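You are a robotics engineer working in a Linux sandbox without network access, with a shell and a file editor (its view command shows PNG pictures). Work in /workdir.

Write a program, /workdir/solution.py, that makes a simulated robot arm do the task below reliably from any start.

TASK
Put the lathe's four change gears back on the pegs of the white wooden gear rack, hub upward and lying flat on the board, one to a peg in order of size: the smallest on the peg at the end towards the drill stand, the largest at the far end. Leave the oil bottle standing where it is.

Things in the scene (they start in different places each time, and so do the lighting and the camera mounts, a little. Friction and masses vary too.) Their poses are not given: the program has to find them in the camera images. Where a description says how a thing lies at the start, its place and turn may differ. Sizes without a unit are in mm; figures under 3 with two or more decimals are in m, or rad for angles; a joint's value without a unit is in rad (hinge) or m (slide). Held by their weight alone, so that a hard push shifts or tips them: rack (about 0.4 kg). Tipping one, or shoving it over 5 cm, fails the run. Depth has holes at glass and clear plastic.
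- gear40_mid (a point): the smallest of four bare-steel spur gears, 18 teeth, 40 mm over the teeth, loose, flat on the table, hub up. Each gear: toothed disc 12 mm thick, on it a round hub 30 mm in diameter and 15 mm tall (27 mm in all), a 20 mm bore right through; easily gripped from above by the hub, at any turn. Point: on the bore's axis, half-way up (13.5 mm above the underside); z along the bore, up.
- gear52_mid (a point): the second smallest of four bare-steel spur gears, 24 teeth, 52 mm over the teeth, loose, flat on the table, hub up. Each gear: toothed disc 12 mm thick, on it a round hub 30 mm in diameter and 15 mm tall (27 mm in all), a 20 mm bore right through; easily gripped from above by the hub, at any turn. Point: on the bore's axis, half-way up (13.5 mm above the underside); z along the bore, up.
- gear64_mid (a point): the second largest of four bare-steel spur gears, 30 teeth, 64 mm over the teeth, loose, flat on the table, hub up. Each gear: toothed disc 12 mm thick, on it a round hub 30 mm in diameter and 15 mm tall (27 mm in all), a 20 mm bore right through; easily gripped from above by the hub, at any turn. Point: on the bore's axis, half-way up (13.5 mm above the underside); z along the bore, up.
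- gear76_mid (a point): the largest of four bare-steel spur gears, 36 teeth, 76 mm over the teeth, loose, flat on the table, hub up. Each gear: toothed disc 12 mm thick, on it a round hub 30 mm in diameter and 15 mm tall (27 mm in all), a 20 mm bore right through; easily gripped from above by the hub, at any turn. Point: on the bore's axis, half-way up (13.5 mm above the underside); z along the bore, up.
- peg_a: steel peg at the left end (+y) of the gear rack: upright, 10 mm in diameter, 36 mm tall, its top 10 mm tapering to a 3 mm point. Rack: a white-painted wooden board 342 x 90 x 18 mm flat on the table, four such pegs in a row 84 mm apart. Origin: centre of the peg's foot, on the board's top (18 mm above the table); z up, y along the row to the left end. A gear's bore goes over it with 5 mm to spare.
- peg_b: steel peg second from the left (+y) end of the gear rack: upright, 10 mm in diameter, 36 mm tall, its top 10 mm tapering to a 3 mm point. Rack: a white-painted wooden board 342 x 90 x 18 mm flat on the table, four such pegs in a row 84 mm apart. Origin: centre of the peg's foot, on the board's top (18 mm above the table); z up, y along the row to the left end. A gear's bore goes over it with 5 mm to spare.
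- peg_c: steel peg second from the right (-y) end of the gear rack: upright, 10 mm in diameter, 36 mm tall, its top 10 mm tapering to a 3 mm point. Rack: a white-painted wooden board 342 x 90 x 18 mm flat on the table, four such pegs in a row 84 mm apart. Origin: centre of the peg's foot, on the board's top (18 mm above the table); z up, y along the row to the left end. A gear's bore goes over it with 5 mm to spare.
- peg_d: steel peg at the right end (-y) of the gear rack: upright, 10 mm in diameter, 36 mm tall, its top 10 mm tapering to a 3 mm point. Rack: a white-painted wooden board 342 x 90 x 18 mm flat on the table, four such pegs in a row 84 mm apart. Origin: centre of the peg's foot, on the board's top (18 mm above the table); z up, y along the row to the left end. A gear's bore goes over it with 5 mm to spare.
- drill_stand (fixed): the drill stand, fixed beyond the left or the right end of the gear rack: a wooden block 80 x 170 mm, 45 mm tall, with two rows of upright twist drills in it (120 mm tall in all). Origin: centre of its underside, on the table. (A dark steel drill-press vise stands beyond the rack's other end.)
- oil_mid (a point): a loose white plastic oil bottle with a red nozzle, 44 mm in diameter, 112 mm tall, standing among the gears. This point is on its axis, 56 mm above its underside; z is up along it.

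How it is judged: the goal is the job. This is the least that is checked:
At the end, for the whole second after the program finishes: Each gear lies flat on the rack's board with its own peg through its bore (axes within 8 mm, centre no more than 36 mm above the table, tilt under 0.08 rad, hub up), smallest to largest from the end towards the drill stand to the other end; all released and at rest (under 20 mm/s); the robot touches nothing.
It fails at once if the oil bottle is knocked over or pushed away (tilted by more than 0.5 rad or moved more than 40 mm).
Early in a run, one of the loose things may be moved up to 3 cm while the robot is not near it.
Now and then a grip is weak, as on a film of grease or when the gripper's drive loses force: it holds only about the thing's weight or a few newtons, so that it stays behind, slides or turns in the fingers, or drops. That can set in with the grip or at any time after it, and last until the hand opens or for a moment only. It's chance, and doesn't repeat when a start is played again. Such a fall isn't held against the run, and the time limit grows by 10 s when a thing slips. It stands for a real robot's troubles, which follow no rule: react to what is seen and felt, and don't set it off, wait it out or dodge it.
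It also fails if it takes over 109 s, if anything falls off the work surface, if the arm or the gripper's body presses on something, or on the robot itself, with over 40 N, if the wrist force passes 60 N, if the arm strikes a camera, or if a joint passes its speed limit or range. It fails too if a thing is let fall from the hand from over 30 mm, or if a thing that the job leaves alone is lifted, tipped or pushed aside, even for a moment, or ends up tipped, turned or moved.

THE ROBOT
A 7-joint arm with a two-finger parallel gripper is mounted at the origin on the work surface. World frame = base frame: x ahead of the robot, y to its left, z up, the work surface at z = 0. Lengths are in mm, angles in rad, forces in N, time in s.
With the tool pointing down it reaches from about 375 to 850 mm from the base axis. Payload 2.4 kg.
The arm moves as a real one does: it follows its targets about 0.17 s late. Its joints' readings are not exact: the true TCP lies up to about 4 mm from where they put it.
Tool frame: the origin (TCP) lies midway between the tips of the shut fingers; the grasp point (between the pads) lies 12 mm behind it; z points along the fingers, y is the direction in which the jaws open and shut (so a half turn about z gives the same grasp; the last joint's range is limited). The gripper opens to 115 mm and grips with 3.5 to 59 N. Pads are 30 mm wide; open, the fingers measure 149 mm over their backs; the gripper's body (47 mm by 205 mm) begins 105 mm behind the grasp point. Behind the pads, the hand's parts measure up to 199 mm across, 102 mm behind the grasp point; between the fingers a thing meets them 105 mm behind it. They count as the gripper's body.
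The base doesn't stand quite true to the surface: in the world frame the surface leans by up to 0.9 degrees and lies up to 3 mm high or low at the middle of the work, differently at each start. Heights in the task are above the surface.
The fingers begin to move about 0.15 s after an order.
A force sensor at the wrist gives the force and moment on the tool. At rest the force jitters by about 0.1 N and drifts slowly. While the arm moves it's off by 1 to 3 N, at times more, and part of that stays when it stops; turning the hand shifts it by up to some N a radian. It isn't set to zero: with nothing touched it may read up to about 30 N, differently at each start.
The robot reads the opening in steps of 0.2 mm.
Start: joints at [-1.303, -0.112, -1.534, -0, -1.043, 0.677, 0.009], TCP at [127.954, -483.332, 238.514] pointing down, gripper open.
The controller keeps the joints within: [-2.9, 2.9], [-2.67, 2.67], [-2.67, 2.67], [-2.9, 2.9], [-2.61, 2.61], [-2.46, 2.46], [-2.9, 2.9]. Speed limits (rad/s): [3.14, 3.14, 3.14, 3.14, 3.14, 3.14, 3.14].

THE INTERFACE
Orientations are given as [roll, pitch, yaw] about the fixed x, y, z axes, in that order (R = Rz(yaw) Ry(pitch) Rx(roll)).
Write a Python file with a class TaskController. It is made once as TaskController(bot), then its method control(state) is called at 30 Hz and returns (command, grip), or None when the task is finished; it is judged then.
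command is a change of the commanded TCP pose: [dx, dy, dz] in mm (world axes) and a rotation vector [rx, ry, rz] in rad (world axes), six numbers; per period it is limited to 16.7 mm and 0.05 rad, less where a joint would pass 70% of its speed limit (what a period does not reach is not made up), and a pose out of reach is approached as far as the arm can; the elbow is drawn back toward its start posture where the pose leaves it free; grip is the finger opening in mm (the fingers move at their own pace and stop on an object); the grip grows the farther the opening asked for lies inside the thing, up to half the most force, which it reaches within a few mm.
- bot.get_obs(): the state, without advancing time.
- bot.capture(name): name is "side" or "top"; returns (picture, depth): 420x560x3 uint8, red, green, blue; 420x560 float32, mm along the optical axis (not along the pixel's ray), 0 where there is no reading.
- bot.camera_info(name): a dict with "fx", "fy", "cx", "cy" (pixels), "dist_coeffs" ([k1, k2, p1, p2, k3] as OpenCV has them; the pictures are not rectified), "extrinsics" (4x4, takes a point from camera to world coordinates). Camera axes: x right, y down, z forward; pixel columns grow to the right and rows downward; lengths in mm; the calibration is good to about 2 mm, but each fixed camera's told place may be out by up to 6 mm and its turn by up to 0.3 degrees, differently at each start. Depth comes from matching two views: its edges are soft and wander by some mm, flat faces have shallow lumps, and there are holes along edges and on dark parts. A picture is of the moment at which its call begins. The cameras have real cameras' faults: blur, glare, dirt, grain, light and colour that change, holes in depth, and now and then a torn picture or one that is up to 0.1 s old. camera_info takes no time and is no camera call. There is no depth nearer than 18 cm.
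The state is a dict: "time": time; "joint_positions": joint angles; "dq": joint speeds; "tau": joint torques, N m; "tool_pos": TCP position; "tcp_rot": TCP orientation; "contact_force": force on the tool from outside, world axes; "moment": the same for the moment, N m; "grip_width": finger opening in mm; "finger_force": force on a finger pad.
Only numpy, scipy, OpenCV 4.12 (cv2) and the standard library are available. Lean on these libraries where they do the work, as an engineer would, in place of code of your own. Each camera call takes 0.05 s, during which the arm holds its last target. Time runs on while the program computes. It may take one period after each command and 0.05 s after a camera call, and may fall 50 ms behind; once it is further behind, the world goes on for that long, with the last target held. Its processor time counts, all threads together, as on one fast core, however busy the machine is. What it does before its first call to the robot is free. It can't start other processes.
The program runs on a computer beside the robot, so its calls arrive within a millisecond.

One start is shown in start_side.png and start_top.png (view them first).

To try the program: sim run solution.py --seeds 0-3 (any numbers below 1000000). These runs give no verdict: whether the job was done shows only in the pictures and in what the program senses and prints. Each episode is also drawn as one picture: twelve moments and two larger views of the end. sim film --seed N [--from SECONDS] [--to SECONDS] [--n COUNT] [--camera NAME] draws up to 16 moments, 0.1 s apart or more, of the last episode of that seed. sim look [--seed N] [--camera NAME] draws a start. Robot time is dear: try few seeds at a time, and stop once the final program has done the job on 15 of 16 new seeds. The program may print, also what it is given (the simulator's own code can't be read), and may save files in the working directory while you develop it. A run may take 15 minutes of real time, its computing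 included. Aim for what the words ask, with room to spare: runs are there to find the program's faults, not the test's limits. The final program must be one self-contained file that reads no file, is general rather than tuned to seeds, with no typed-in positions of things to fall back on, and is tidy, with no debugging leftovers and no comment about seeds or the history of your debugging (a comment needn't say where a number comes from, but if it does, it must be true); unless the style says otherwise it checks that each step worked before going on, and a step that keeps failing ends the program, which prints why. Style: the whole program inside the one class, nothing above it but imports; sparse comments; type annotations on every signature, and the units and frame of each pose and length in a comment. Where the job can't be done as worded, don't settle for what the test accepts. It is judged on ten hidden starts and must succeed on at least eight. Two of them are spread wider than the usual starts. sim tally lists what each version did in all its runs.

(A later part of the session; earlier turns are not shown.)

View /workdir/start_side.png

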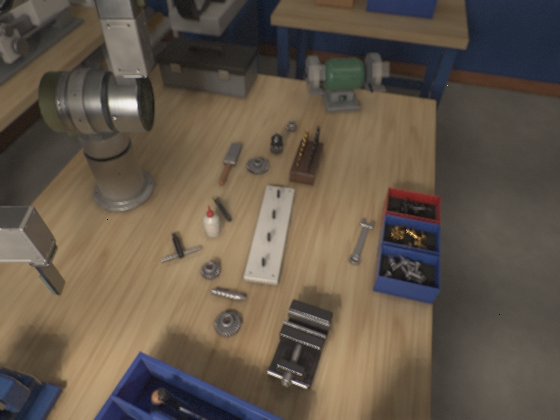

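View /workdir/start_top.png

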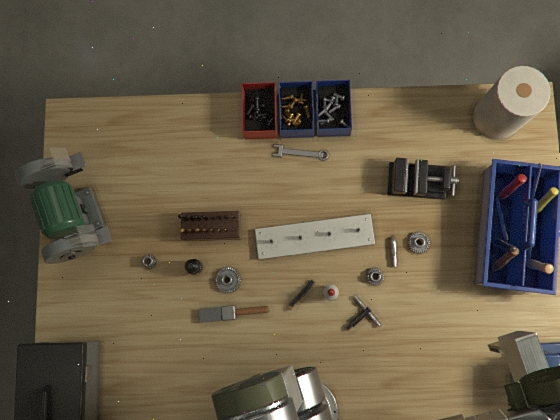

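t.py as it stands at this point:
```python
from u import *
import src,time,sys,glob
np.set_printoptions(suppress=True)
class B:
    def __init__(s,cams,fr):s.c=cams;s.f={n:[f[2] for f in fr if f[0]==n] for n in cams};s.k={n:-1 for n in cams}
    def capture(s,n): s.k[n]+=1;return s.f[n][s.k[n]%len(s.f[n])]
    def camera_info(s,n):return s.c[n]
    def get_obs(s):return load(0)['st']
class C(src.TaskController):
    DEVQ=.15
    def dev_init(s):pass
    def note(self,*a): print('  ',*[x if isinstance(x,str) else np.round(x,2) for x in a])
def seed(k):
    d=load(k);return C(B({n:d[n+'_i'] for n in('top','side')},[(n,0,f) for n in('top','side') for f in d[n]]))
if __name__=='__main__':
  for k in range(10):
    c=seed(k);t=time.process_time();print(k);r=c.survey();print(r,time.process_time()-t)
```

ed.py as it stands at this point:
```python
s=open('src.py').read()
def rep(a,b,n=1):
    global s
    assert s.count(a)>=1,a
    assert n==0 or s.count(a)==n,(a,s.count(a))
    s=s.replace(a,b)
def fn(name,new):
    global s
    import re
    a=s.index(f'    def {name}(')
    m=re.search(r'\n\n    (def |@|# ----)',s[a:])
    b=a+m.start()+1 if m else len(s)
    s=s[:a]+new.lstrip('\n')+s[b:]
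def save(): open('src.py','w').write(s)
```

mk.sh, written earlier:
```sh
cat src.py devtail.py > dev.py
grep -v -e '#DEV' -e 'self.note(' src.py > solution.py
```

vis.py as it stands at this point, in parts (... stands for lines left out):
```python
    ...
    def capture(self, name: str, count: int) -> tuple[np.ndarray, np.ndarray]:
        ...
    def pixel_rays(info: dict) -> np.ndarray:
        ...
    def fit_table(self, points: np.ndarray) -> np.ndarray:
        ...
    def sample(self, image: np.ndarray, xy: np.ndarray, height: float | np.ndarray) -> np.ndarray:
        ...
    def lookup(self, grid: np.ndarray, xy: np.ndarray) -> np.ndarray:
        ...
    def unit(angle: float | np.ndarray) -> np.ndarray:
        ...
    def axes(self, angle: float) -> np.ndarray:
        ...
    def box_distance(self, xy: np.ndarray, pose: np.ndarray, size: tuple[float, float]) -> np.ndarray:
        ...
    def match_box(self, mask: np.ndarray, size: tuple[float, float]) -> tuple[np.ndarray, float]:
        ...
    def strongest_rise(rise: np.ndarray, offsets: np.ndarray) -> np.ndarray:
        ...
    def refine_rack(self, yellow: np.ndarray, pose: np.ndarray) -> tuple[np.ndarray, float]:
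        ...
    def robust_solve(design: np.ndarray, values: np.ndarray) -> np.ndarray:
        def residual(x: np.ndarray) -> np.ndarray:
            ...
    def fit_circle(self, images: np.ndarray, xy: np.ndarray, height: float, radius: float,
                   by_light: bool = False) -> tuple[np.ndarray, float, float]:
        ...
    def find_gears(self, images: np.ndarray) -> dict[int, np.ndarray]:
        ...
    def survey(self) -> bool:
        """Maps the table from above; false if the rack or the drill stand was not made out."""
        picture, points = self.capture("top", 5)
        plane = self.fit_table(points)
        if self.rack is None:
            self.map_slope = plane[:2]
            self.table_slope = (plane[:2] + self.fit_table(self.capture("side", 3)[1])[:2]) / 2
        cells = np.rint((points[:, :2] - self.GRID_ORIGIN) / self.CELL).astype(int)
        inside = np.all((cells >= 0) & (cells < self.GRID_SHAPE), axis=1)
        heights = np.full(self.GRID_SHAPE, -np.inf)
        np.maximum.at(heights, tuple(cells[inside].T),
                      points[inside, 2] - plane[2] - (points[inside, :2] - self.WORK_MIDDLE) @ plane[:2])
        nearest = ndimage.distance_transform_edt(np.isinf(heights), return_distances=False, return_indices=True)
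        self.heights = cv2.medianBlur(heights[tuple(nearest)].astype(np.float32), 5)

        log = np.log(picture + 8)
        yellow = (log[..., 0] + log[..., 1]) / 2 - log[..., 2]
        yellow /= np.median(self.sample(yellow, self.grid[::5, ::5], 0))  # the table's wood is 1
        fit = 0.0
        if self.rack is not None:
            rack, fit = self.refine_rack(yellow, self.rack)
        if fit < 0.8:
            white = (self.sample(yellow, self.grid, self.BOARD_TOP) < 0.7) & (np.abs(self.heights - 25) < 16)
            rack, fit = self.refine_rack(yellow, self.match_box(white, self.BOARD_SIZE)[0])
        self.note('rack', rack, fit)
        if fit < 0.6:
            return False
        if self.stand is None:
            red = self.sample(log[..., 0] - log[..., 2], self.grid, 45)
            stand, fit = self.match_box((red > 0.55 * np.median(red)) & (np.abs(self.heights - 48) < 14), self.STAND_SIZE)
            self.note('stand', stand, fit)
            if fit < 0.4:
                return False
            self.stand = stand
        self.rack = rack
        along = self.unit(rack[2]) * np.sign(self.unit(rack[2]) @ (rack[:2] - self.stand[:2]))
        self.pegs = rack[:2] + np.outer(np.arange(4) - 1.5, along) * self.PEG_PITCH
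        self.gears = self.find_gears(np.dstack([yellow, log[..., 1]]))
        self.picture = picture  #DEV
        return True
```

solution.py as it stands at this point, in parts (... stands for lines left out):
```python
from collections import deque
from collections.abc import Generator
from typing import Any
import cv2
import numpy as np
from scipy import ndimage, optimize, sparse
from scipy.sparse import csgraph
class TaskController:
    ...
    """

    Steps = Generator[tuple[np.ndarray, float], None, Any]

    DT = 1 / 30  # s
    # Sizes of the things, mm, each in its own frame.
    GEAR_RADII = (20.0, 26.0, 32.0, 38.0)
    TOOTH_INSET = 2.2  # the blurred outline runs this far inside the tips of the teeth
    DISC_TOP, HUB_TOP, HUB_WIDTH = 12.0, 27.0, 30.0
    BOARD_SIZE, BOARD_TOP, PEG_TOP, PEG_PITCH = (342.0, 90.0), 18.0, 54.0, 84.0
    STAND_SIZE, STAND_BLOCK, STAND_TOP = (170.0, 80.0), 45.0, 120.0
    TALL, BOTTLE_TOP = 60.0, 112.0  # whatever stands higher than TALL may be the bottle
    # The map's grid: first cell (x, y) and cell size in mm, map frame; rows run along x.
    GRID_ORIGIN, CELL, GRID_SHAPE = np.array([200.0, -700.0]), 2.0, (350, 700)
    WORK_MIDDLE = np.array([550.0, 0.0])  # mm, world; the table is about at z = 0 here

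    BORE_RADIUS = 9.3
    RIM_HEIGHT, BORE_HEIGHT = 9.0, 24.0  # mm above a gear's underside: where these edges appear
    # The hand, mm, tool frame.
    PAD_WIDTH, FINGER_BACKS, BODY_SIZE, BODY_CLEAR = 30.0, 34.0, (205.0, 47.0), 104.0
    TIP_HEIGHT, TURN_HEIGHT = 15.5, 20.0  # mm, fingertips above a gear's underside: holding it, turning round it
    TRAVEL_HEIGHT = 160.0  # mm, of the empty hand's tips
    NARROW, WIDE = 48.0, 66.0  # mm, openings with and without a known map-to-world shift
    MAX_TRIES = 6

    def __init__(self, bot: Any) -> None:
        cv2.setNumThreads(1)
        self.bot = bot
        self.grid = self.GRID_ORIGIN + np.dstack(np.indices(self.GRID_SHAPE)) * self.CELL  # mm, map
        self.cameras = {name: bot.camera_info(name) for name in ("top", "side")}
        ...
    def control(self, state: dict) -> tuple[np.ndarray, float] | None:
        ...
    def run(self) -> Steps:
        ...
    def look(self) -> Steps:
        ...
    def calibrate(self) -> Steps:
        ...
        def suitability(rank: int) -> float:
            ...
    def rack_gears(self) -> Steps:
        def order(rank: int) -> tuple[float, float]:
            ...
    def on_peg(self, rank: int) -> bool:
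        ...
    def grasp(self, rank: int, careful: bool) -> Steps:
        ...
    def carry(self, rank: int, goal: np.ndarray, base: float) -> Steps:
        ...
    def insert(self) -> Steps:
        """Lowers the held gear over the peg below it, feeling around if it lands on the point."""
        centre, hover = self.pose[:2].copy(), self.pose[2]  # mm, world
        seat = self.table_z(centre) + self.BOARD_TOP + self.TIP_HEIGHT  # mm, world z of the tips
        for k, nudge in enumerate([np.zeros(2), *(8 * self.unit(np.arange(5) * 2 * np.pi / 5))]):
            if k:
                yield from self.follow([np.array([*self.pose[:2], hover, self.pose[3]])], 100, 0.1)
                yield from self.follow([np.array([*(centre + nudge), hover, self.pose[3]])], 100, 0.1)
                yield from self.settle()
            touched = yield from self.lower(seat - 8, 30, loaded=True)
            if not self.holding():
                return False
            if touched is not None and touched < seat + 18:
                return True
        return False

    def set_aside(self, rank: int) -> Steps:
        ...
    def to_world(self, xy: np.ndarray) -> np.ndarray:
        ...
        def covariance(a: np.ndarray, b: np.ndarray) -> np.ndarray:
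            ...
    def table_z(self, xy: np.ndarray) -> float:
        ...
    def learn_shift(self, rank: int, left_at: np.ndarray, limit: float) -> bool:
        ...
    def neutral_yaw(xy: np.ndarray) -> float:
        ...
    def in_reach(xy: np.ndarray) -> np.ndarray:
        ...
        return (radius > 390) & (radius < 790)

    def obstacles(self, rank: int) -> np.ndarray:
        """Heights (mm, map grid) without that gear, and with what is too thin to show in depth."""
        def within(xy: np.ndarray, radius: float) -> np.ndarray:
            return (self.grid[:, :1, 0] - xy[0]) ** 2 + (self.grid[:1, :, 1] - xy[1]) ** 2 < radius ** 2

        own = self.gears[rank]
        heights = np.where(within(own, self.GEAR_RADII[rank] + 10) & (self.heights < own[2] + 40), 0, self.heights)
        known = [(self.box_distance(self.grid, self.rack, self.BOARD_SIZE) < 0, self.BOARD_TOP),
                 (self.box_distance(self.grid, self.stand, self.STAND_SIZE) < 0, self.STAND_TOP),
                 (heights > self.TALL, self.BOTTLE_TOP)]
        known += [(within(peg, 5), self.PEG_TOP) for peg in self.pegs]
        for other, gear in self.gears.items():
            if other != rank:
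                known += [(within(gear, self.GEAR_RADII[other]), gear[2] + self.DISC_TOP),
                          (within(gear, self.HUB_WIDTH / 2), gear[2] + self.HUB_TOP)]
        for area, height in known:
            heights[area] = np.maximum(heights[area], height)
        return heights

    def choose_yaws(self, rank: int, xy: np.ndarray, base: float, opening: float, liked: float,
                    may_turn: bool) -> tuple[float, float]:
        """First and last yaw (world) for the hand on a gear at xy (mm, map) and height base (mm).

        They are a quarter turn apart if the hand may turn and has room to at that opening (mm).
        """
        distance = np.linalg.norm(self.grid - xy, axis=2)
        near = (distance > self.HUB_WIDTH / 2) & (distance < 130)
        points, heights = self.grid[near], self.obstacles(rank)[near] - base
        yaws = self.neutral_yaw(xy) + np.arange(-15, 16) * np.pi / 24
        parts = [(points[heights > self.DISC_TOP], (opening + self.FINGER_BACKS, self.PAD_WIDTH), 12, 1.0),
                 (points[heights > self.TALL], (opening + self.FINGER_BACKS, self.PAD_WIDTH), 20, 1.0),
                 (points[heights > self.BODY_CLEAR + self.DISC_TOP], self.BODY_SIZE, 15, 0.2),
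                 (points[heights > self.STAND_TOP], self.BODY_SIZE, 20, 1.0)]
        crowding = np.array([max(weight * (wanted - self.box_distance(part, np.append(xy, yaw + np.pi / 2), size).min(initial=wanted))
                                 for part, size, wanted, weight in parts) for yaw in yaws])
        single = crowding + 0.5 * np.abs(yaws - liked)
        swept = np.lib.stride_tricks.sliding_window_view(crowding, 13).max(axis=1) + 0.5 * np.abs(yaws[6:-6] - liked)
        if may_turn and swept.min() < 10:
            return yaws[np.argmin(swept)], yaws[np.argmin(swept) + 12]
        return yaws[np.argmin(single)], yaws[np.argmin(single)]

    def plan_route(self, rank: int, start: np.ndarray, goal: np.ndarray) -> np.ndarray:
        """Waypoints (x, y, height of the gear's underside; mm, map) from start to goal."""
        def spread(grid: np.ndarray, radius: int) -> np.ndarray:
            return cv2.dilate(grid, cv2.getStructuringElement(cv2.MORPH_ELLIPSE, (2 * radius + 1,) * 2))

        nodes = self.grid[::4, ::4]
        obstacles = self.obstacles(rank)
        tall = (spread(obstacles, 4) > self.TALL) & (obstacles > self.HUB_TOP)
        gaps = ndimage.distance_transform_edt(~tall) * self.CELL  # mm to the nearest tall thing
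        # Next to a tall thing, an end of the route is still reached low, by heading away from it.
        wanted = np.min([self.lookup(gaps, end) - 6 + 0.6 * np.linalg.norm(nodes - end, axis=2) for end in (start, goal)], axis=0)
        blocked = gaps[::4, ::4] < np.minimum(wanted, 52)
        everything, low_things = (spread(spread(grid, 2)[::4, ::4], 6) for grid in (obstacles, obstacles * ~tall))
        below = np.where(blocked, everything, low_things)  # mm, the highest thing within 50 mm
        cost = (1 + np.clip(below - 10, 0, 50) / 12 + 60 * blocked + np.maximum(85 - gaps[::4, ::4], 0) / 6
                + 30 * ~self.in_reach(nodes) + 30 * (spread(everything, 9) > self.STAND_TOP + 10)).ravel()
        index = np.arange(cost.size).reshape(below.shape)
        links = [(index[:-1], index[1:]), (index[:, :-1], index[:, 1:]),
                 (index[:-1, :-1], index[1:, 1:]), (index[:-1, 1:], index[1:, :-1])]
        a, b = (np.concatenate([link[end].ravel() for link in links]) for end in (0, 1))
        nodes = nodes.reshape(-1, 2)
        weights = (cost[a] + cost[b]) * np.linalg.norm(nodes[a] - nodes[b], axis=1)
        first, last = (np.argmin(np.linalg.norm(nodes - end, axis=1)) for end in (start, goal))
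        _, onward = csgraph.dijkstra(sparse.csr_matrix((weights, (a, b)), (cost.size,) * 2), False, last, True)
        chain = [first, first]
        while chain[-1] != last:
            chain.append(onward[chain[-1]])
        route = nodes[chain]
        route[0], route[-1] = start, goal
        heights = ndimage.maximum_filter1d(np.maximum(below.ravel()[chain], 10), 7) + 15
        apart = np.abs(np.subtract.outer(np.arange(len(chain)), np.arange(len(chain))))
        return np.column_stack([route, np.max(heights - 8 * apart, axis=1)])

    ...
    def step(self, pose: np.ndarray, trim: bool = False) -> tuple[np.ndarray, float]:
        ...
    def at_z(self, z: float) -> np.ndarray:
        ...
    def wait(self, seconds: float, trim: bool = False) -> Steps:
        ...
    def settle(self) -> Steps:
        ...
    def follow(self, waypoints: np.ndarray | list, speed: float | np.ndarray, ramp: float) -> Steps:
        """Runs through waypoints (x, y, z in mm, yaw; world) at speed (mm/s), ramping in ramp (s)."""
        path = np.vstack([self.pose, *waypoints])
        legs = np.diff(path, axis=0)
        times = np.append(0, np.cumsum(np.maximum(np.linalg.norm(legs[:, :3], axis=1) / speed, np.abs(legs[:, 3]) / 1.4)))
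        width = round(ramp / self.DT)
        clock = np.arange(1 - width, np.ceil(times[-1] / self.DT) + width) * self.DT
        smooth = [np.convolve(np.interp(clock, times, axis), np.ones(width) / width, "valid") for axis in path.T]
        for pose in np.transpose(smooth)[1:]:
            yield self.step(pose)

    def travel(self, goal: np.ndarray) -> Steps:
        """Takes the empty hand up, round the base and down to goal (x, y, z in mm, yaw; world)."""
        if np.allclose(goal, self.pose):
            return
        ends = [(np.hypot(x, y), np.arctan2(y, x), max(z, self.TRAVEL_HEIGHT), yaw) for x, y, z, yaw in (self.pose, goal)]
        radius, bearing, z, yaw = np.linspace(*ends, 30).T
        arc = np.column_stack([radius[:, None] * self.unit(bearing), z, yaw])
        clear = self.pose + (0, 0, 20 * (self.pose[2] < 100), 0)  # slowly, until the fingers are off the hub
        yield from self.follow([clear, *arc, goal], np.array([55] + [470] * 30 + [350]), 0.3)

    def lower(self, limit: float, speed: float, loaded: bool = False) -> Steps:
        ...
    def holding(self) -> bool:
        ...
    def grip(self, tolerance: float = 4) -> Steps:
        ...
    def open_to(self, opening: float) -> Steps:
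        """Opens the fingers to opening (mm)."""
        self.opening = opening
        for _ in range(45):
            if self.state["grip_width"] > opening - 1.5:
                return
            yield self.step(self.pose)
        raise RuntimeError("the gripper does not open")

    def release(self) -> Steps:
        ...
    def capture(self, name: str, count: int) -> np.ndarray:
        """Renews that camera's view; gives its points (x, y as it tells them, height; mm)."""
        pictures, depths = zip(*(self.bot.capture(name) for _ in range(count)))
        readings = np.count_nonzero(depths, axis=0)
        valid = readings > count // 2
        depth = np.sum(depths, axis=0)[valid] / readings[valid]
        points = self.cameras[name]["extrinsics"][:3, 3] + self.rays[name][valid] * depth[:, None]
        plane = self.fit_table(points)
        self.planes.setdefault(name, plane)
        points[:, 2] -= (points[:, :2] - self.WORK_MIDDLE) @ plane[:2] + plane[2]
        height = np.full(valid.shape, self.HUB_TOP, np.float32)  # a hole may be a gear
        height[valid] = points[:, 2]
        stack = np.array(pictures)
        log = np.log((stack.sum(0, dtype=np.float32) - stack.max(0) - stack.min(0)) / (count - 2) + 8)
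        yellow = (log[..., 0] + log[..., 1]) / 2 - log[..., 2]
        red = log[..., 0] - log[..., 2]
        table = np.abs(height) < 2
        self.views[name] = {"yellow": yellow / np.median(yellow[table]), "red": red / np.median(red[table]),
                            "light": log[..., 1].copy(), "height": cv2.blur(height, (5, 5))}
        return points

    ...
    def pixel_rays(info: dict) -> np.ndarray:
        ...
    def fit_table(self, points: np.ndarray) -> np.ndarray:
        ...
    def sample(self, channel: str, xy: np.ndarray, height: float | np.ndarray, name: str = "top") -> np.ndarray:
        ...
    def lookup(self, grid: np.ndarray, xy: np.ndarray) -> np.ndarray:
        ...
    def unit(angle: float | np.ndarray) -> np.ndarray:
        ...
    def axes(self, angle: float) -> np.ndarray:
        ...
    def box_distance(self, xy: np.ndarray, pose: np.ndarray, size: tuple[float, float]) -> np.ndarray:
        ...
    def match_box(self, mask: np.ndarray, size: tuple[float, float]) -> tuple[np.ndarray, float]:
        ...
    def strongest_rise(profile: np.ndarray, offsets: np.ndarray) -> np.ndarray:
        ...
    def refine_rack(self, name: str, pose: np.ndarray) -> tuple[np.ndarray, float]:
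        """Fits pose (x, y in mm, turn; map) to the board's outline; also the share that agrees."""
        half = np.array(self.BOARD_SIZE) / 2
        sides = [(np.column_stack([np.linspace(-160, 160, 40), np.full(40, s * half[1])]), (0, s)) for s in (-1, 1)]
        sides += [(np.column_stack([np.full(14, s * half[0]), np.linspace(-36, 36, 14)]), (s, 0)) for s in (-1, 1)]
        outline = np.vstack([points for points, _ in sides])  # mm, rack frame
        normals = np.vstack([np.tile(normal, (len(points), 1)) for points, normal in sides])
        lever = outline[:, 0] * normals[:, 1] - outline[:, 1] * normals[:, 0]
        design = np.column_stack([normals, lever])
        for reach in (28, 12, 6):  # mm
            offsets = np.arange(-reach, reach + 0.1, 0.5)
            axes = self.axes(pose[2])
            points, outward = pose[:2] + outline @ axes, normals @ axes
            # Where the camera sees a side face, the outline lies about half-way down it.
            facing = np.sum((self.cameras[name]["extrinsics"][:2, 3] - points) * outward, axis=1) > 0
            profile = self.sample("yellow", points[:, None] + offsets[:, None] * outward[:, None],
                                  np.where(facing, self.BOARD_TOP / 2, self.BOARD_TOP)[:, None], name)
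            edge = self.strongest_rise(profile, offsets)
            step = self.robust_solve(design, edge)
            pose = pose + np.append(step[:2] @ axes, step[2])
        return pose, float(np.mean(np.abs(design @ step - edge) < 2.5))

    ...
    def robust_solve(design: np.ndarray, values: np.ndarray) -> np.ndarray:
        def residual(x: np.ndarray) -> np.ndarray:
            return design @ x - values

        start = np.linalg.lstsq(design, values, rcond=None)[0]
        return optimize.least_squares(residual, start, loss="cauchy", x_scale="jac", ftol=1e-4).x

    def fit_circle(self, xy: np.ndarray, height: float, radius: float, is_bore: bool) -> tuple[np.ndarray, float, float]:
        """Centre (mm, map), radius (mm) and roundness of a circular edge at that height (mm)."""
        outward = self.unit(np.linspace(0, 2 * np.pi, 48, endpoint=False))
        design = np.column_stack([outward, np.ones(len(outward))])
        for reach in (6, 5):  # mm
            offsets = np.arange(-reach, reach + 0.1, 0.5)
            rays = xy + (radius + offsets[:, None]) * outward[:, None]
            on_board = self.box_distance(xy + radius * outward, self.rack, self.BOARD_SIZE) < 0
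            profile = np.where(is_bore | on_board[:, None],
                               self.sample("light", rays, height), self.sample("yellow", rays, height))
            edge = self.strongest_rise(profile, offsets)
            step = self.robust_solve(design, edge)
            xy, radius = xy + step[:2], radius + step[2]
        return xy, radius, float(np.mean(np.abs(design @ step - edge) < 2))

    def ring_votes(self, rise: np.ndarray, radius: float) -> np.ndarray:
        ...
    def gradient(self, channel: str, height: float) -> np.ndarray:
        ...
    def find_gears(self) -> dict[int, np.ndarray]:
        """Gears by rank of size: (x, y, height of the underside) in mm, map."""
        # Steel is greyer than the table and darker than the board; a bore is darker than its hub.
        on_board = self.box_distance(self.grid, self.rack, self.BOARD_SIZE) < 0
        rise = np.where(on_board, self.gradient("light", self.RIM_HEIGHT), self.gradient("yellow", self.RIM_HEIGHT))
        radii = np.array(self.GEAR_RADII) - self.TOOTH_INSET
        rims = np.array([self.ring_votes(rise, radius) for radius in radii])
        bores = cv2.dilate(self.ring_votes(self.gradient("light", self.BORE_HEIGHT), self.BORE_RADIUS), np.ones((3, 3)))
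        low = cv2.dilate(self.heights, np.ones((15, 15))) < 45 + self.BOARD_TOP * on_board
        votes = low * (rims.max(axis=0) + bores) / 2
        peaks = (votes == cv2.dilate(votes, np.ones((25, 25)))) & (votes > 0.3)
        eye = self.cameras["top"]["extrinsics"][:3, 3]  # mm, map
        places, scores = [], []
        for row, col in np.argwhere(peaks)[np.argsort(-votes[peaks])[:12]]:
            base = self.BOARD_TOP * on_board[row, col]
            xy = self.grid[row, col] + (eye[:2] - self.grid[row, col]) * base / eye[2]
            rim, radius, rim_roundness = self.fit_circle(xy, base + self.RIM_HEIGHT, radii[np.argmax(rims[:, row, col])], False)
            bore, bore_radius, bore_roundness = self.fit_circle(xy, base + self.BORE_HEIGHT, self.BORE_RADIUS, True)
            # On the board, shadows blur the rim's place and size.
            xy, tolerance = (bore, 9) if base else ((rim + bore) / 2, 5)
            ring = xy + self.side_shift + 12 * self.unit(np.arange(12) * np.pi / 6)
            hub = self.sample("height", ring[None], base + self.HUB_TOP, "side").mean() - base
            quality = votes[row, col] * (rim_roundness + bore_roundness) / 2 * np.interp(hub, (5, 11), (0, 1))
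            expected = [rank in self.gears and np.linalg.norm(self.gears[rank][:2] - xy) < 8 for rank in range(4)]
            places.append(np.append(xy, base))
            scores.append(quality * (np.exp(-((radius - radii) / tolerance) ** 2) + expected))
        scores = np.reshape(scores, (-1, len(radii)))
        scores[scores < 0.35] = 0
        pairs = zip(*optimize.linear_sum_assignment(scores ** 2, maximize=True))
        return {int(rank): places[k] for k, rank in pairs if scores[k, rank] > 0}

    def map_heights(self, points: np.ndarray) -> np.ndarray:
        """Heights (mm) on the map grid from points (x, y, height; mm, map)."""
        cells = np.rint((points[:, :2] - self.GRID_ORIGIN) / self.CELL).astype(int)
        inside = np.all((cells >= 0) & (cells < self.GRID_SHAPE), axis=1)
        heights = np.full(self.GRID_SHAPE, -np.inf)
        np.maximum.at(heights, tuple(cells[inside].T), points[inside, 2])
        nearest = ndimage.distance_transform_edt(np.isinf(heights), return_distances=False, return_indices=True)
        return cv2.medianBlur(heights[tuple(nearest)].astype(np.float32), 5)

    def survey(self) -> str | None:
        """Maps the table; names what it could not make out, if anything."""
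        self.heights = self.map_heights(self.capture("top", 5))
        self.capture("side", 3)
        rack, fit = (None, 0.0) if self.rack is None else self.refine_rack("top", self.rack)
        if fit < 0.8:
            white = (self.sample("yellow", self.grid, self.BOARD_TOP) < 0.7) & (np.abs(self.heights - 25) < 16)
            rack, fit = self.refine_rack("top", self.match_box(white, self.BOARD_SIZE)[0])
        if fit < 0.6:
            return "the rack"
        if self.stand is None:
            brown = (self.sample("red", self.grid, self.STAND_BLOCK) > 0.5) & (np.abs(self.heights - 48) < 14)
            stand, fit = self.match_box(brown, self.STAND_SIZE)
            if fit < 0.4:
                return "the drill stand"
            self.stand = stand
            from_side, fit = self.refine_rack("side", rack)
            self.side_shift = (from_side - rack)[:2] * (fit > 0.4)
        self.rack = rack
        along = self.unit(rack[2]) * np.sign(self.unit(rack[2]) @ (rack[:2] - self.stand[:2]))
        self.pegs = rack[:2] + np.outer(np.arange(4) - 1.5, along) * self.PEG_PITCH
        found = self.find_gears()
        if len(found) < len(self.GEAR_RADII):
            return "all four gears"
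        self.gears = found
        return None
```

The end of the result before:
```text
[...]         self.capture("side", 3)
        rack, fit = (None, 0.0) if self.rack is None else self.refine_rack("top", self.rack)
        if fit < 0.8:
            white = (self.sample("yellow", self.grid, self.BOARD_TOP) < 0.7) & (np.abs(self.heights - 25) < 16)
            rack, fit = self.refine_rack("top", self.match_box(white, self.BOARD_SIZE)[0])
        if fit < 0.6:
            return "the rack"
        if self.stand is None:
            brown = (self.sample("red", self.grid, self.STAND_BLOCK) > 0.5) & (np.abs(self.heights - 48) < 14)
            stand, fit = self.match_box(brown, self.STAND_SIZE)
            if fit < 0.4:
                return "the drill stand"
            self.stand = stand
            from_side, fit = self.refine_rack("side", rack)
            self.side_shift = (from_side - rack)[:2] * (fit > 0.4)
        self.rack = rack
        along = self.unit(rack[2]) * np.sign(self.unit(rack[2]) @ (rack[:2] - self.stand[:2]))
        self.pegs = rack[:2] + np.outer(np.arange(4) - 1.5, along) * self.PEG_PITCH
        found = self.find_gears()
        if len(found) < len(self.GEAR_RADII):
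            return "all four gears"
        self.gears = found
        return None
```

```bash
cd /workdir; cat > t2.py <<'E'
from t import *
C.note=lambda *a:None
cs=[seed(k) for k in range(10)]
for f in glob.glob('data/run*'):
    cams,fr,log=pickle.load(open(f,'rb'));cs.append(C(B(cams,fr[-8:])))
for c in cs:
    Q=[];c.DEVQ=0;c.note=lambda *a:Q.append(a[-1]) if a[0]=='  cand' else None
    r=c.survey()
    L=np.log(np.mean([f[0] for f in c.bot.f['top'][:5]],0)+8).astype(np.float32);c.views['top']['y']=(L[...,0]+L[...,1])/2-L[...,2];c.views['top']['r']=L[...,0]-L[...,2]
    y=c.sample('y',c.grid,18);rr=c.sample('r',c.grid,45);ob=c.box_distance(c.grid,c.rack,c.BOARD_SIZE)<-3;sd=c.box_distance(c.grid,c.stand,c.STAND_SIZE)
    hm=np.abs(c.heights-48)<14;red=c.sample('red',c.grid,45);vise=(c.heights>35)&(c.heights<75)&(sd>40)&(abs(c.grid[...,1])<480)&(abs(c.grid[...,1])>200)&(c.grid[...,0]>560)
    soft=hm*np.interp(red,(.2,.8),(.5,1))
    print(r,'y wood/board %.2f %.2f'%(np.median(y),np.median(y[ob])),'r wood/stand/vise %.2f %.2f %.2f'%(np.median(rr),np.median(rr[sd<0]),np.median(rr[vise])),'fits',np.round([c.match_box(m,c.STAND_SIZE)[1] for m in(hm,hm&(sd>30),soft,soft*(sd>30))],2),np.round(sorted(Q)[::-1][:6],2))
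E
python3 t2.py
```

```text
None y wood/board 0.34 0.08 r wood/stand/vise 0.40 0.51 0.02 fits [0.86 0.86 0.79 0.66] [0.83 0.82 0.73 0.67 0.18]
None y wood/board 0.33 0.05 r wood/stand/vise 0.38 0.31 -0.03 fits [0.85 0.85 0.73 0.63] [0.82 0.8  0.8  0.8  0.31 0.14]
None y wood/board 0.41 0.14 r wood/stand/vise 0.48 0.51 0.09 fits [0.78 0.76 0.77 0.59] [0.81 0.81 0.76 0.73 0.34 0.32]
None y wood/board 0.36 0.11 r wood/stand/vise 0.44 0.51 0.23 fits [0.78 0.78 0.78 0.6 ] [0.84 0.84 0.81 0.77 0.38 0.36]
None y wood/board 0.44 0.18 r wood/stand/vise 0.52 0.62 0.35 fits [0.84 0.82 0.84 0.72] [0.8  0.8  0.78 0.69 0.27 0.26]
None y wood/board 0.24 -0.00 r wood/stand/vise 0.30 0.25 -0.04 fits [0.81 0.81 0.67 0.57] [0.85 0.83 0.76 0.73 0.23 0.23]
None y wood/board 0.38 0.13 r wood/stand/vise 0.49 0.53 0.12 fits [0.85 0.85 0.78 0.65] [0.84 0.84 0.82 0.81 0.35 0.32]
None y wood/board 0.41 0.16 r wood/stand/vise 0.51 0.69 0.18 fits [0.84 0.84 0.79 0.68] [0.81 0.79 0.73 0.71 0.36 0.35]
None y wood/board 0.37 0.14 r wood/stand/vise 0.45 0.61 0.05 fits [0.84 0.84 0.74 0.65] [0.84 0.83 0.81 0.79 0.34 0.3 ]
None y wood/board 0.35 0.10 r wood/stand/vise 0.41 0.49 0.07 fits [0.81 0.81 0.79 0.61] [0.8  0.78 0.77 0.75 0.34 0.33]
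None y wood/board 0.36 0.11 r wood/stand/vise 0.45 0.48 0.08 fits [0.8  0.78 0.8  0.63] [0.72 0.63 0.62 0.48 0.34 0.33]
None y wood/board 0.39 0.11 r wood/stand/vise 0.48 0.58 0.20 fits [0.81 0.8  0.81 0.65] [0.67 0.67 0.66 0.47 0.31 0.3 ]
None y wood/board 0.34 0.06 r wood/stand/vise 0.42 0.49 0.04 fits [0.83 0.81 0.82 0.63] [0.68 0.66 0.61 0.44 0.31 0.3 ]
all four gears y wood/board 0.28 0.02 r wood/stand/vise 0.34 0.34 -0.04 fits [0.83 0.83 0.8  0.61] [0.74 0.68 0.62 0.47 0.36 0.31]
None y wood/board 0.32 0.07 r wood/stand/vise 0.38 0.43 0.01 fits [0.83 0.83 0.8  0.63] [0.66 0.63 0.63 0.45 0.4  0.31]
all four gears y wood/board 0.41 0.15 r wood/stand/vise 0.51 0.58 0.16 fits [0.82 0.82 0.77 0.68] [0.73 0.72 0.69 0.47 0.39 0.29]
None y wood/board 0.47 0.18 r wood/stand/vise 0.57 0.70 0.43 fits [0.85 0.77 0.79 0.77] [0.74 0.67 0.66 0.52 0.27 0.27]
None y wood/board 0.38 0.11 r wood/stand/vise 0.47 0.57 0.10 fits [0.84 0.84 0.82 0.66] [0.7  0.66 0.6  0.44 0.4  0.31]
```

```bash
cd /workdir; python3 - <<'E'
from ed import *
rep('''        self.views[name] = {"yellow": yellow / np.median(yellow[table]), "red": red / np.median(red[table]),
''','''        # Hues count from the table's wood, which takes out the light's colour; grey has a yellow of about -0.7.
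        self.views[name] = {"yellow": 2.8 * (yellow - np.median(yellow[table])), "red": red - np.median(red[table]),
''')
rep('self.BOARD_TOP) < 0.7)','self.BOARD_TOP) < -0.3)')
rep('''            brown = (self.sample("red", self.grid, self.STAND_BLOCK) > 0.5) & (np.abs(self.heights - 48) < 14)
            stand, fit = self.match_box(brown, self.STAND_SIZE)
            if fit < 0.4:''','''            # Unlike the vise, the stand's block is brown and has a flat top.
            brown = np.interp(self.sample("red", self.grid, self.STAND_BLOCK), (-0.35, 0), (0.2, 1))
            flat = np.interp(self.heights - self.STAND_BLOCK, (-12, -6, 8, 14), (0, 1, 1, 0))
            stand, fit = self.match_box(brown * flat, self.STAND_SIZE)
            self.soft = brown * flat  #DEV
            if fit < 0.3:''')
a=s.index("            rim, radius, rim_roundness =");b=s.index("    def map_heights")
rep(s[a:b],'''            radius = radii[np.argmax(rims[:, row, col])]
            rim, radius, rim_roundness = self.fit_circle(xy, base + self.RIM_HEIGHT, radius, False)
            bore, _, bore_roundness = self.fit_circle(xy, base + self.BORE_HEIGHT, self.BORE_RADIUS, True)
            # On the board, shadows blur the rim's place and size, so the bore counts for more.
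            xy, tolerance, rim_weight = (bore, 9, 0.35) if base else ((rim + bore) / 2, 5, 0.6)
            place = np.append(xy, base)  # mm, map
            quality = self.stands_out(place) * (rim_weight * rims[:, row, col].max() * rim_roundness
                                                + (1 - rim_weight) * bores[row, col] * bore_roundness)
            if quality > self.DEVQ: self.note('  cand', xy, base, radius, quality)  #DEV
            expected = [rank in self.gears and np.linalg.norm(self.gears[rank][:2] - xy) < 8 for rank in range(4)]
            places.append(place)
            scores.append(quality * (np.exp(-((radius - radii) / tolerance) ** 2) + expected))
        # Glare can wash out a gear on its peg; then its height speaks for it.
        for rank in filter(self.on_peg, self.gears):
            places.append(self.gears[rank])
            scores.append(0.45 * self.stands_out(self.gears[rank]) * np.eye(4)[rank])
        scores = np.reshape(scores, (-1, len(radii)))
        scores[scores < 0.35] = 0
        pairs = zip(*optimize.linear_sum_assignment(scores ** 2, maximize=True))
        return {int(rank): places[k] for k, rank in pairs if scores[k, rank] > 0}

    def stands_out(self, place: np.ndarray) -> float:
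        """From 0 to 1: how well depth shows a hub among low things at place (x, y, height; mm, map)."""
        ring = self.unit(np.arange(12) * np.pi / 6)
        hub = self.sample("height", (place[:2] + self.side_shift + 12 * ring)[None], place[2] + self.HUB_TOP, "side")
        around = np.percentile(self.lookup(self.heights, place[:2] + 50 * ring), 65)  # mm
        return float(np.interp(hub.mean() - place[2], (5, 11), (0, 1)) * (around < self.HUB_TOP))

''')
rep("self.PAD_WIDTH), 20, 1.0)","self.PAD_WIDTH), 24, 1.0)")
rep("        parts = [(points[heights > self.DISC_TOP], (opening + self.FINGER_BACKS, self.PAD_WIDTH),","        fingers = (opening + self.FINGER_BACKS, self.PAD_WIDTH)  # mm, tool frame\n        # What a part of the hand could meet, its footprint, the clearance wanted (mm), and a weight.\n        parts = [(points[heights > self.DISC_TOP], fingers,")
rep("self.TALL], (opening + self.FINGER_BACKS, self.PAD_WIDTH),","self.TALL], fingers,")
a=ed_s=None
import ed
a=ed.s.index("        crowding = np.array([max(");b=ed.s.index("        single = crowding")
rep(ed.s[a:b],'''        crowding = np.zeros(len(yaws))  # mm of clearance lacking
        for things, size, wanted, weight in parts:
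            gaps = [self.box_distance(things, np.append(xy, yaw + np.pi / 2), size).min(initial=wanted) for yaw in yaws]
            crowding = np.maximum(crowding, weight * (wanted - np.array(gaps)))
''')
rep(" for end in (start, goal)], axis=0)","\n                         for end in (start, goal)], axis=0)")
rep("        times = np.append(0, np.cumsum(np.maximum(np.linalg.norm(legs[:, :3], axis=1) / speed, np.abs(legs[:, 3]) / 1.4)))",
"        spans = np.maximum(np.linalg.norm(legs[:, :3], axis=1) / speed, np.abs(legs[:, 3]) / self.YAW_SPEED)\n        times = np.append(0, np.cumsum(spans))")
rep("radius: float, is_bore: bool)","radius: float,\n                   is_bore: bool)")
rep('"the gripper does','"The gripper does')
rep("np.array([*self.pose[:2], hover, self.pose[3]])","self.at_z(hover)")
rep('''    WORK_MIDDLE = np.array([550.0, 0.0])  # mm, world; the table is about at z = 0 here

    BORE_RADIUS = 9.3
    RIM_HEIGHT, BORE_HEIGHT = 9.0, 24.0  # mm above a gear's underside: where these edges appear
''','''    WORK_MIDDLE = np.array([550.0, 0.0])  # mm, world; the table is about at z = 0 here
    # Where a gear's blurred edges appear in the pictures, mm, in its own frame.
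    TOOTH_INSET, RIM_HEIGHT, BORE_RADIUS, BORE_HEIGHT = 2.2, 9.0, 9.3, 24.0
''')
rep("    TOOTH_INSET = 2.2  # the blurred outline runs this far inside the tips of the teeth\n","")
rep("# mm, openings with and without a known map-to-world shift\n","# mm, openings for an ordinary and a careful grasp\n    YAW_SPEED = 1.4  # rad/s\n")
rep("        own = self.gears[rank]\n","        own = self.gears[rank]  # mm, map\n")
rep("        nodes = self.grid[::4, ::4]\n","        nodes = self.grid[::4, ::4]  # mm, map\n")
rep("* base / eye[2]\n","* base / eye[2]  # mm, map\n")
rep("Fits pose (x, y in mm, turn; map) to the board's outline; also the share that agrees.","Fits pose (x, y in mm, turn; as that camera tells them) to the board; also the share that agrees.")
rep("        ends = [(np.hypot(x, y), np.arctan2(y, x), max(z, self.TRAVEL_HEIGHT), yaw) for x, y, z, yaw in (self.pose, goal)]","        ends = [(np.hypot(x, y), np.arctan2(y, x), max(z, self.TRAVEL_HEIGHT), yaw)\n                for x, y, z, yaw in (self.pose, goal)]")
save()
E
sh mk.sh; awk 'length>120{print FNR": "length}' solution.py
cat > t2.py <<'E'
from t import *
cs=[seed(k) for k in range(10)]
for f in glob.glob('data/run*'):
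    cams,fr,log=pickle.load(open(f,'rb'));cs.append(C(B(cams,fr[-8:])));cs.append(C(B(cams,fr[:8])))
for c in cs:
    Q=[];c.DEVQ=0;c.note=lambda *a:Q.append((round(float(a[-1]),2),'b' if a[2] else '')) if a[0]=='  cand' else None
    r=c.survey();sd=c.box_distance(c.grid,c.stand,c.STAND_SIZE);a,b=[c.match_box(m,c.STAND_SIZE) for m in(c.soft,c.soft*(sd>30))]
    print(r,a[0][:2],round(a[1],2),b[0][:2],round(b[1],2),' '.join('%.2f%s'%q for q in sorted(Q)[::-1][:6]))
E
python3 t2.py
```

```text
308: 134
326: 130
378: 122
389: 122
561: 121
604: 128
Traceback (most recent call last):
  File "<stdin>", line 7, in <module>
  File "/workdir/ed.py", line 4, in rep
    assert s.count(a)>=1,a
           ^^^^^^^^^^^^^
AssertionError:             brown = (self.sample("red", self.grid, self.STAND_BLOCK) > 0.5) & (np.abs(self.heights - 48) < 14)
            stand, fit = self.match_box(brown, self.STAND_SIZE)
            if fit < 0.4:
Traceback (most recent call last):
  File "/workdir/t2.py", line 7, in <module>
    r=c.survey();sd=c.box_distance(c.grid,c.stand,c.STAND_SIZE);a,b=[c.match_box(m,c.STAND_SIZE) for m in(c.soft,c.soft*(sd>30))]
                                                                                                          ^^^^^^
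AttributeError: 'C' object has no attribute 'soft'
```

```bash
cd /workdir; python3 - <<'E'
import ed
from ed import rep,save
rep("            self.note('stand', stand, fit)\n","")
rep('''        self.views[name] = {"yellow": yellow / np.median(yellow[table]), "red": red / np.median(red[table]),
''','''        # Hues count from the table's wood, which takes out the light's colour; grey has a yellow of about -0.7.
        self.views[name] = {"yellow": 2.8 * (yellow - np.median(yellow[table])), "red": red - np.median(red[table]),
''')
rep('self.BOARD_TOP) < 0.7)','self.BOARD_TOP) < -0.3)')
rep('''            brown = (self.sample("red", self.grid, self.STAND_BLOCK) > 0.5) & (np.abs(self.heights - 48) < 14)
            stand, fit = self.match_box(brown, self.STAND_SIZE)
            if fit < 0.4:''','''            # Unlike the vise, the stand's block is brown and has a flat top.
            brown = np.interp(self.sample("red", self.grid, self.STAND_BLOCK), (-0.35, 0), (0.2, 1))
            flat = np.interp(self.heights - self.STAND_BLOCK, (-12, -6, 8, 14), (0, 1, 1, 0))
            stand, fit = self.match_box(brown * flat, self.STAND_SIZE)
            self.soft = brown * flat  #DEV
            if fit < 0.3:''')
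s=ed.s
a=s.index("            rim, radius, rim_roundness =");b=s.index("    def map_heights")
rep(s[a:b],'''            radius = radii[np.argmax(rims[:, row, col])]
            rim, radius, rim_roundness = self.fit_circle(xy, base + self.RIM_HEIGHT, radius, False)
            bore, _, bore_roundness = self.fit_circle(xy, base + self.BORE_HEIGHT, self.BORE_RADIUS, True)
            # On the board, shadows blur the rim's place and size, so the bore counts for more.
            xy, tolerance, rim_weight = (bore, 9, 0.35) if base else ((rim + bore) / 2, 5, 0.6)
            place = np.append(xy, base)  # mm, map
            quality = self.stands_out(place) * (rim_weight * rims[:, row, col].max() * rim_roundness
                                                + (1 - rim_weight) * bores[row, col] * bore_roundness)
            if quality > self.DEVQ: self.note('  cand', xy, base, radius, quality)  #DEV
            expected = [rank in self.gears and np.linalg.norm(self.gears[rank][:2] - xy) < 8 for rank in range(4)]
            places.append(place)
            scores.append(quality * (np.exp(-((radius - radii) / tolerance) ** 2) + expected))
        # Glare can wash out a gear on its peg; then its height speaks for it.
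        for rank in filter(self.on_peg, self.gears):
            places.append(self.gears[rank])
            scores.append(0.45 * self.stands_out(self.gears[rank]) * np.eye(4)[rank])
        scores = np.reshape(scores, (-1, len(radii)))
        scores[scores < 0.35] = 0
        pairs = zip(*optimize.linear_sum_assignment(scores ** 2, maximize=True))
        return {int(rank): places[k] for k, rank in pairs if scores[k, rank] > 0}

    def stands_out(self, place: np.ndarray) -> float:
        """From 0 to 1: how well depth shows a hub among low things at place (x, y, height; mm, map)."""
        ring = self.unit(np.arange(12) * np.pi / 6)
        hub = self.sample("height", (place[:2] + self.side_shift + 12 * ring)[None], place[2] + self.HUB_TOP, "side")
        around = np.percentile(self.lookup(self.heights, place[:2] + 50 * ring), 65)  # mm
        return float(np.interp(hub.mean() - place[2], (5, 11), (0, 1)) * (around < self.HUB_TOP))

''')
rep("self.PAD_WIDTH), 20, 1.0)","self.PAD_WIDTH), 24, 1.0)")
rep("        parts = [(points[heights > self.DISC_TOP], (opening + self.FINGER_BACKS, self.PAD_WIDTH),","        fingers = (opening + self.FINGER_BACKS, self.PAD_WIDTH)  # mm, tool frame\n        # What a part of the hand could meet, its footprint, the clearance wanted (mm), and a weight.\n        parts = [(points[heights > self.DISC_TOP], fingers,")
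rep("self.TALL], (opening + self.FINGER_BACKS, self.PAD_WIDTH),","self.TALL], fingers,")
a=ed.s.index("        crowding = np.array([max(");b=ed.s.index("        single = crowding")
rep(ed.s[a:b],'''        crowding = np.zeros(len(yaws))  # mm of clearance lacking
        for things, size, wanted, weight in parts:
            gaps = [self.box_distance(things, np.append(xy, yaw + np.pi / 2), size).min(initial=wanted) for yaw in yaws]
            crowding = np.maximum(crowding, weight * (wanted - np.array(gaps)))
''')
rep(" for end in (start, goal)], axis=0)","\n                         for end in (start, goal)], axis=0)")
rep("        times = np.append(0, np.cumsum(np.maximum(np.linalg.norm(legs[:, :3], axis=1) / speed, np.abs(legs[:, 3]) / 1.4)))",
"        spans = np.maximum(np.linalg.norm(legs[:, :3], axis=1) / speed, np.abs(legs[:, 3]) / self.YAW_SPEED)\n        times = np.append(0, np.cumsum(spans))")
rep("radius: float, is_bore: bool)","radius: float,\n                   is_bore: bool)")
rep('"the gripper does','"The gripper does')
rep("np.array([*self.pose[:2], hover, self.pose[3]])","self.at_z(hover)")
rep('''    WORK_MIDDLE = np.array([550.0, 0.0])  # mm, world; the table is about at z = 0 here

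    BORE_RADIUS = 9.3
    RIM_HEIGHT, BORE_HEIGHT = 9.0, 24.0  # mm above a gear's underside: where these edges appear
''','''    WORK_MIDDLE = np.array([550.0, 0.0])  # mm, world; the table is about at z = 0 here
    # Where a gear's blurred edges appear in the pictures, mm, in its own frame.
    TOOTH_INSET, RIM_HEIGHT, BORE_RADIUS, BORE_HEIGHT = 2.2, 9.0, 9.3, 24.0
''')
rep("    TOOTH_INSET = 2.2  # the blurred outline runs this far inside the tips of the teeth\n","")
rep("# mm, openings with and without a known map-to-world shift\n","# mm, openings for an ordinary and a careful grasp\n    YAW_SPEED = 1.4  # rad/s\n")
rep("        own = self.gears[rank]\n","        own = self.gears[rank]  # mm, map\n")
rep("        nodes = self.grid[::4, ::4]\n","        nodes = self.grid[::4, ::4]  # mm, map\n")
rep("* base / eye[2]\n","* base / eye[2]  # mm, map\n")
rep("Fits pose (x, y in mm, turn; map) to the board's outline; also the share that agrees.","Fits pose (x, y in mm, turn; as that camera tells them) to the board; also the share that agrees.")
rep("yaw) for x, y, z, yaw in (self.pose, goal)]","yaw)\n                for x, y, z, yaw in (self.pose, goal)]")
save()
E
sh mk.sh; awk 'length>120{print FNR": "length}' solution.py; python3 t2.py
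```

```text
None [ 632. -244.] 0.67 [848.  44.] 0.54 0.82 0.81 0.71 0.67 0.17
None [668. 362.] 0.54 [842.  56.] 0.51 0.81 0.80 0.80 0.80 0.08
None [644. 392.] 0.64 [842.  74.] 0.45 0.82 0.82 0.75 0.75 0.01
None [542. 410.] 0.67 [854. -52.] 0.46 0.84 0.83 0.80 0.77 0.09 0.05
None [686. 320.] 0.73 [842.  38.] 0.59 0.82 0.81 0.79 0.70 0.22b
None [548. 338.] 0.53 [848.  38.] 0.45 0.83 0.81 0.76 0.73 0.20 0.06
None [542. 458.] 0.66 [848.  44.] 0.47 0.84 0.84 0.81 0.81
None [656. 338.] 0.69 [848.  38.] 0.54 0.81 0.80 0.75 0.72 0.00
None [ 596. -406.] 0.63 [848.  38.] 0.53 0.84 0.83 0.82 0.80 0.03
None [620. 428.] 0.69 [848.  50.] 0.47 0.80 0.78 0.78 0.74 0.22 0.11
None [602. 452.] 0.67 [848.  38.] 0.51 0.76b 0.69b 0.69b 0.58b
all four gears [602. 452.] 0.65 [848.  38.] 0.51 0.77 0.77 0.76b 0.59b 0.03
None [578. 464.] 0.72 [848.  50.] 0.5 0.72b 0.72b 0.70b 0.57b 0.08 0.01
None [578. 464.] 0.71 [854.  50.] 0.54 0.79 0.75 0.71b 0.55b 0.06 0.05
None [686. 314.] 0.7 [848.  44.] 0.49 0.72b 0.71b 0.67b 0.56b
None [686. 314.] 0.69 [848.  44.] 0.5 0.81 0.72 0.67b 0.56b
None [ 686. -250.] 0.63 [848.  32.] 0.49 0.78b 0.74b 0.67b 0.62b 0.31
all four gears [ 686. -250.] 0.65 [848.  32.] 0.49 0.77 0.74 0.68b 0.62b 0.46
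None [ 698. -262.] 0.68 [842.  50.] 0.51 0.71b 0.65b 0.64b 0.55b 0.17 0.04
None [ 698. -262.] 0.67 [842.  50.] 0.51 0.80 0.78 0.71b 0.63b 0.18
None [ 650. -322.] 0.64 [854.  80.] 0.49 0.76b 0.76b 0.74b 0.58b 0.03
all four gears [ 650. -322.] 0.65 [854.  80.] 0.5 0.81 0.76b 0.74 0.57b 0.00
None [848.  38.] 0.7 [ 566. -262.] 0.64 0.78b 0.72b 0.71b 0.64b 0.07 0.03
all four gears [848.  38.] 0.71 [ 560. -262.] 0.66 0.78 0.77b 0.64b 0.54 0.02b 0.02
None [ 680. -262.] 0.69 [848.  44.] 0.51 0.72b 0.71b 0.60b 0.53b 0.12 0.01
None [ 680. -262.] 0.69 [848.  44.] 0.51 0.82 0.75 0.72b 0.70b 0.04
```

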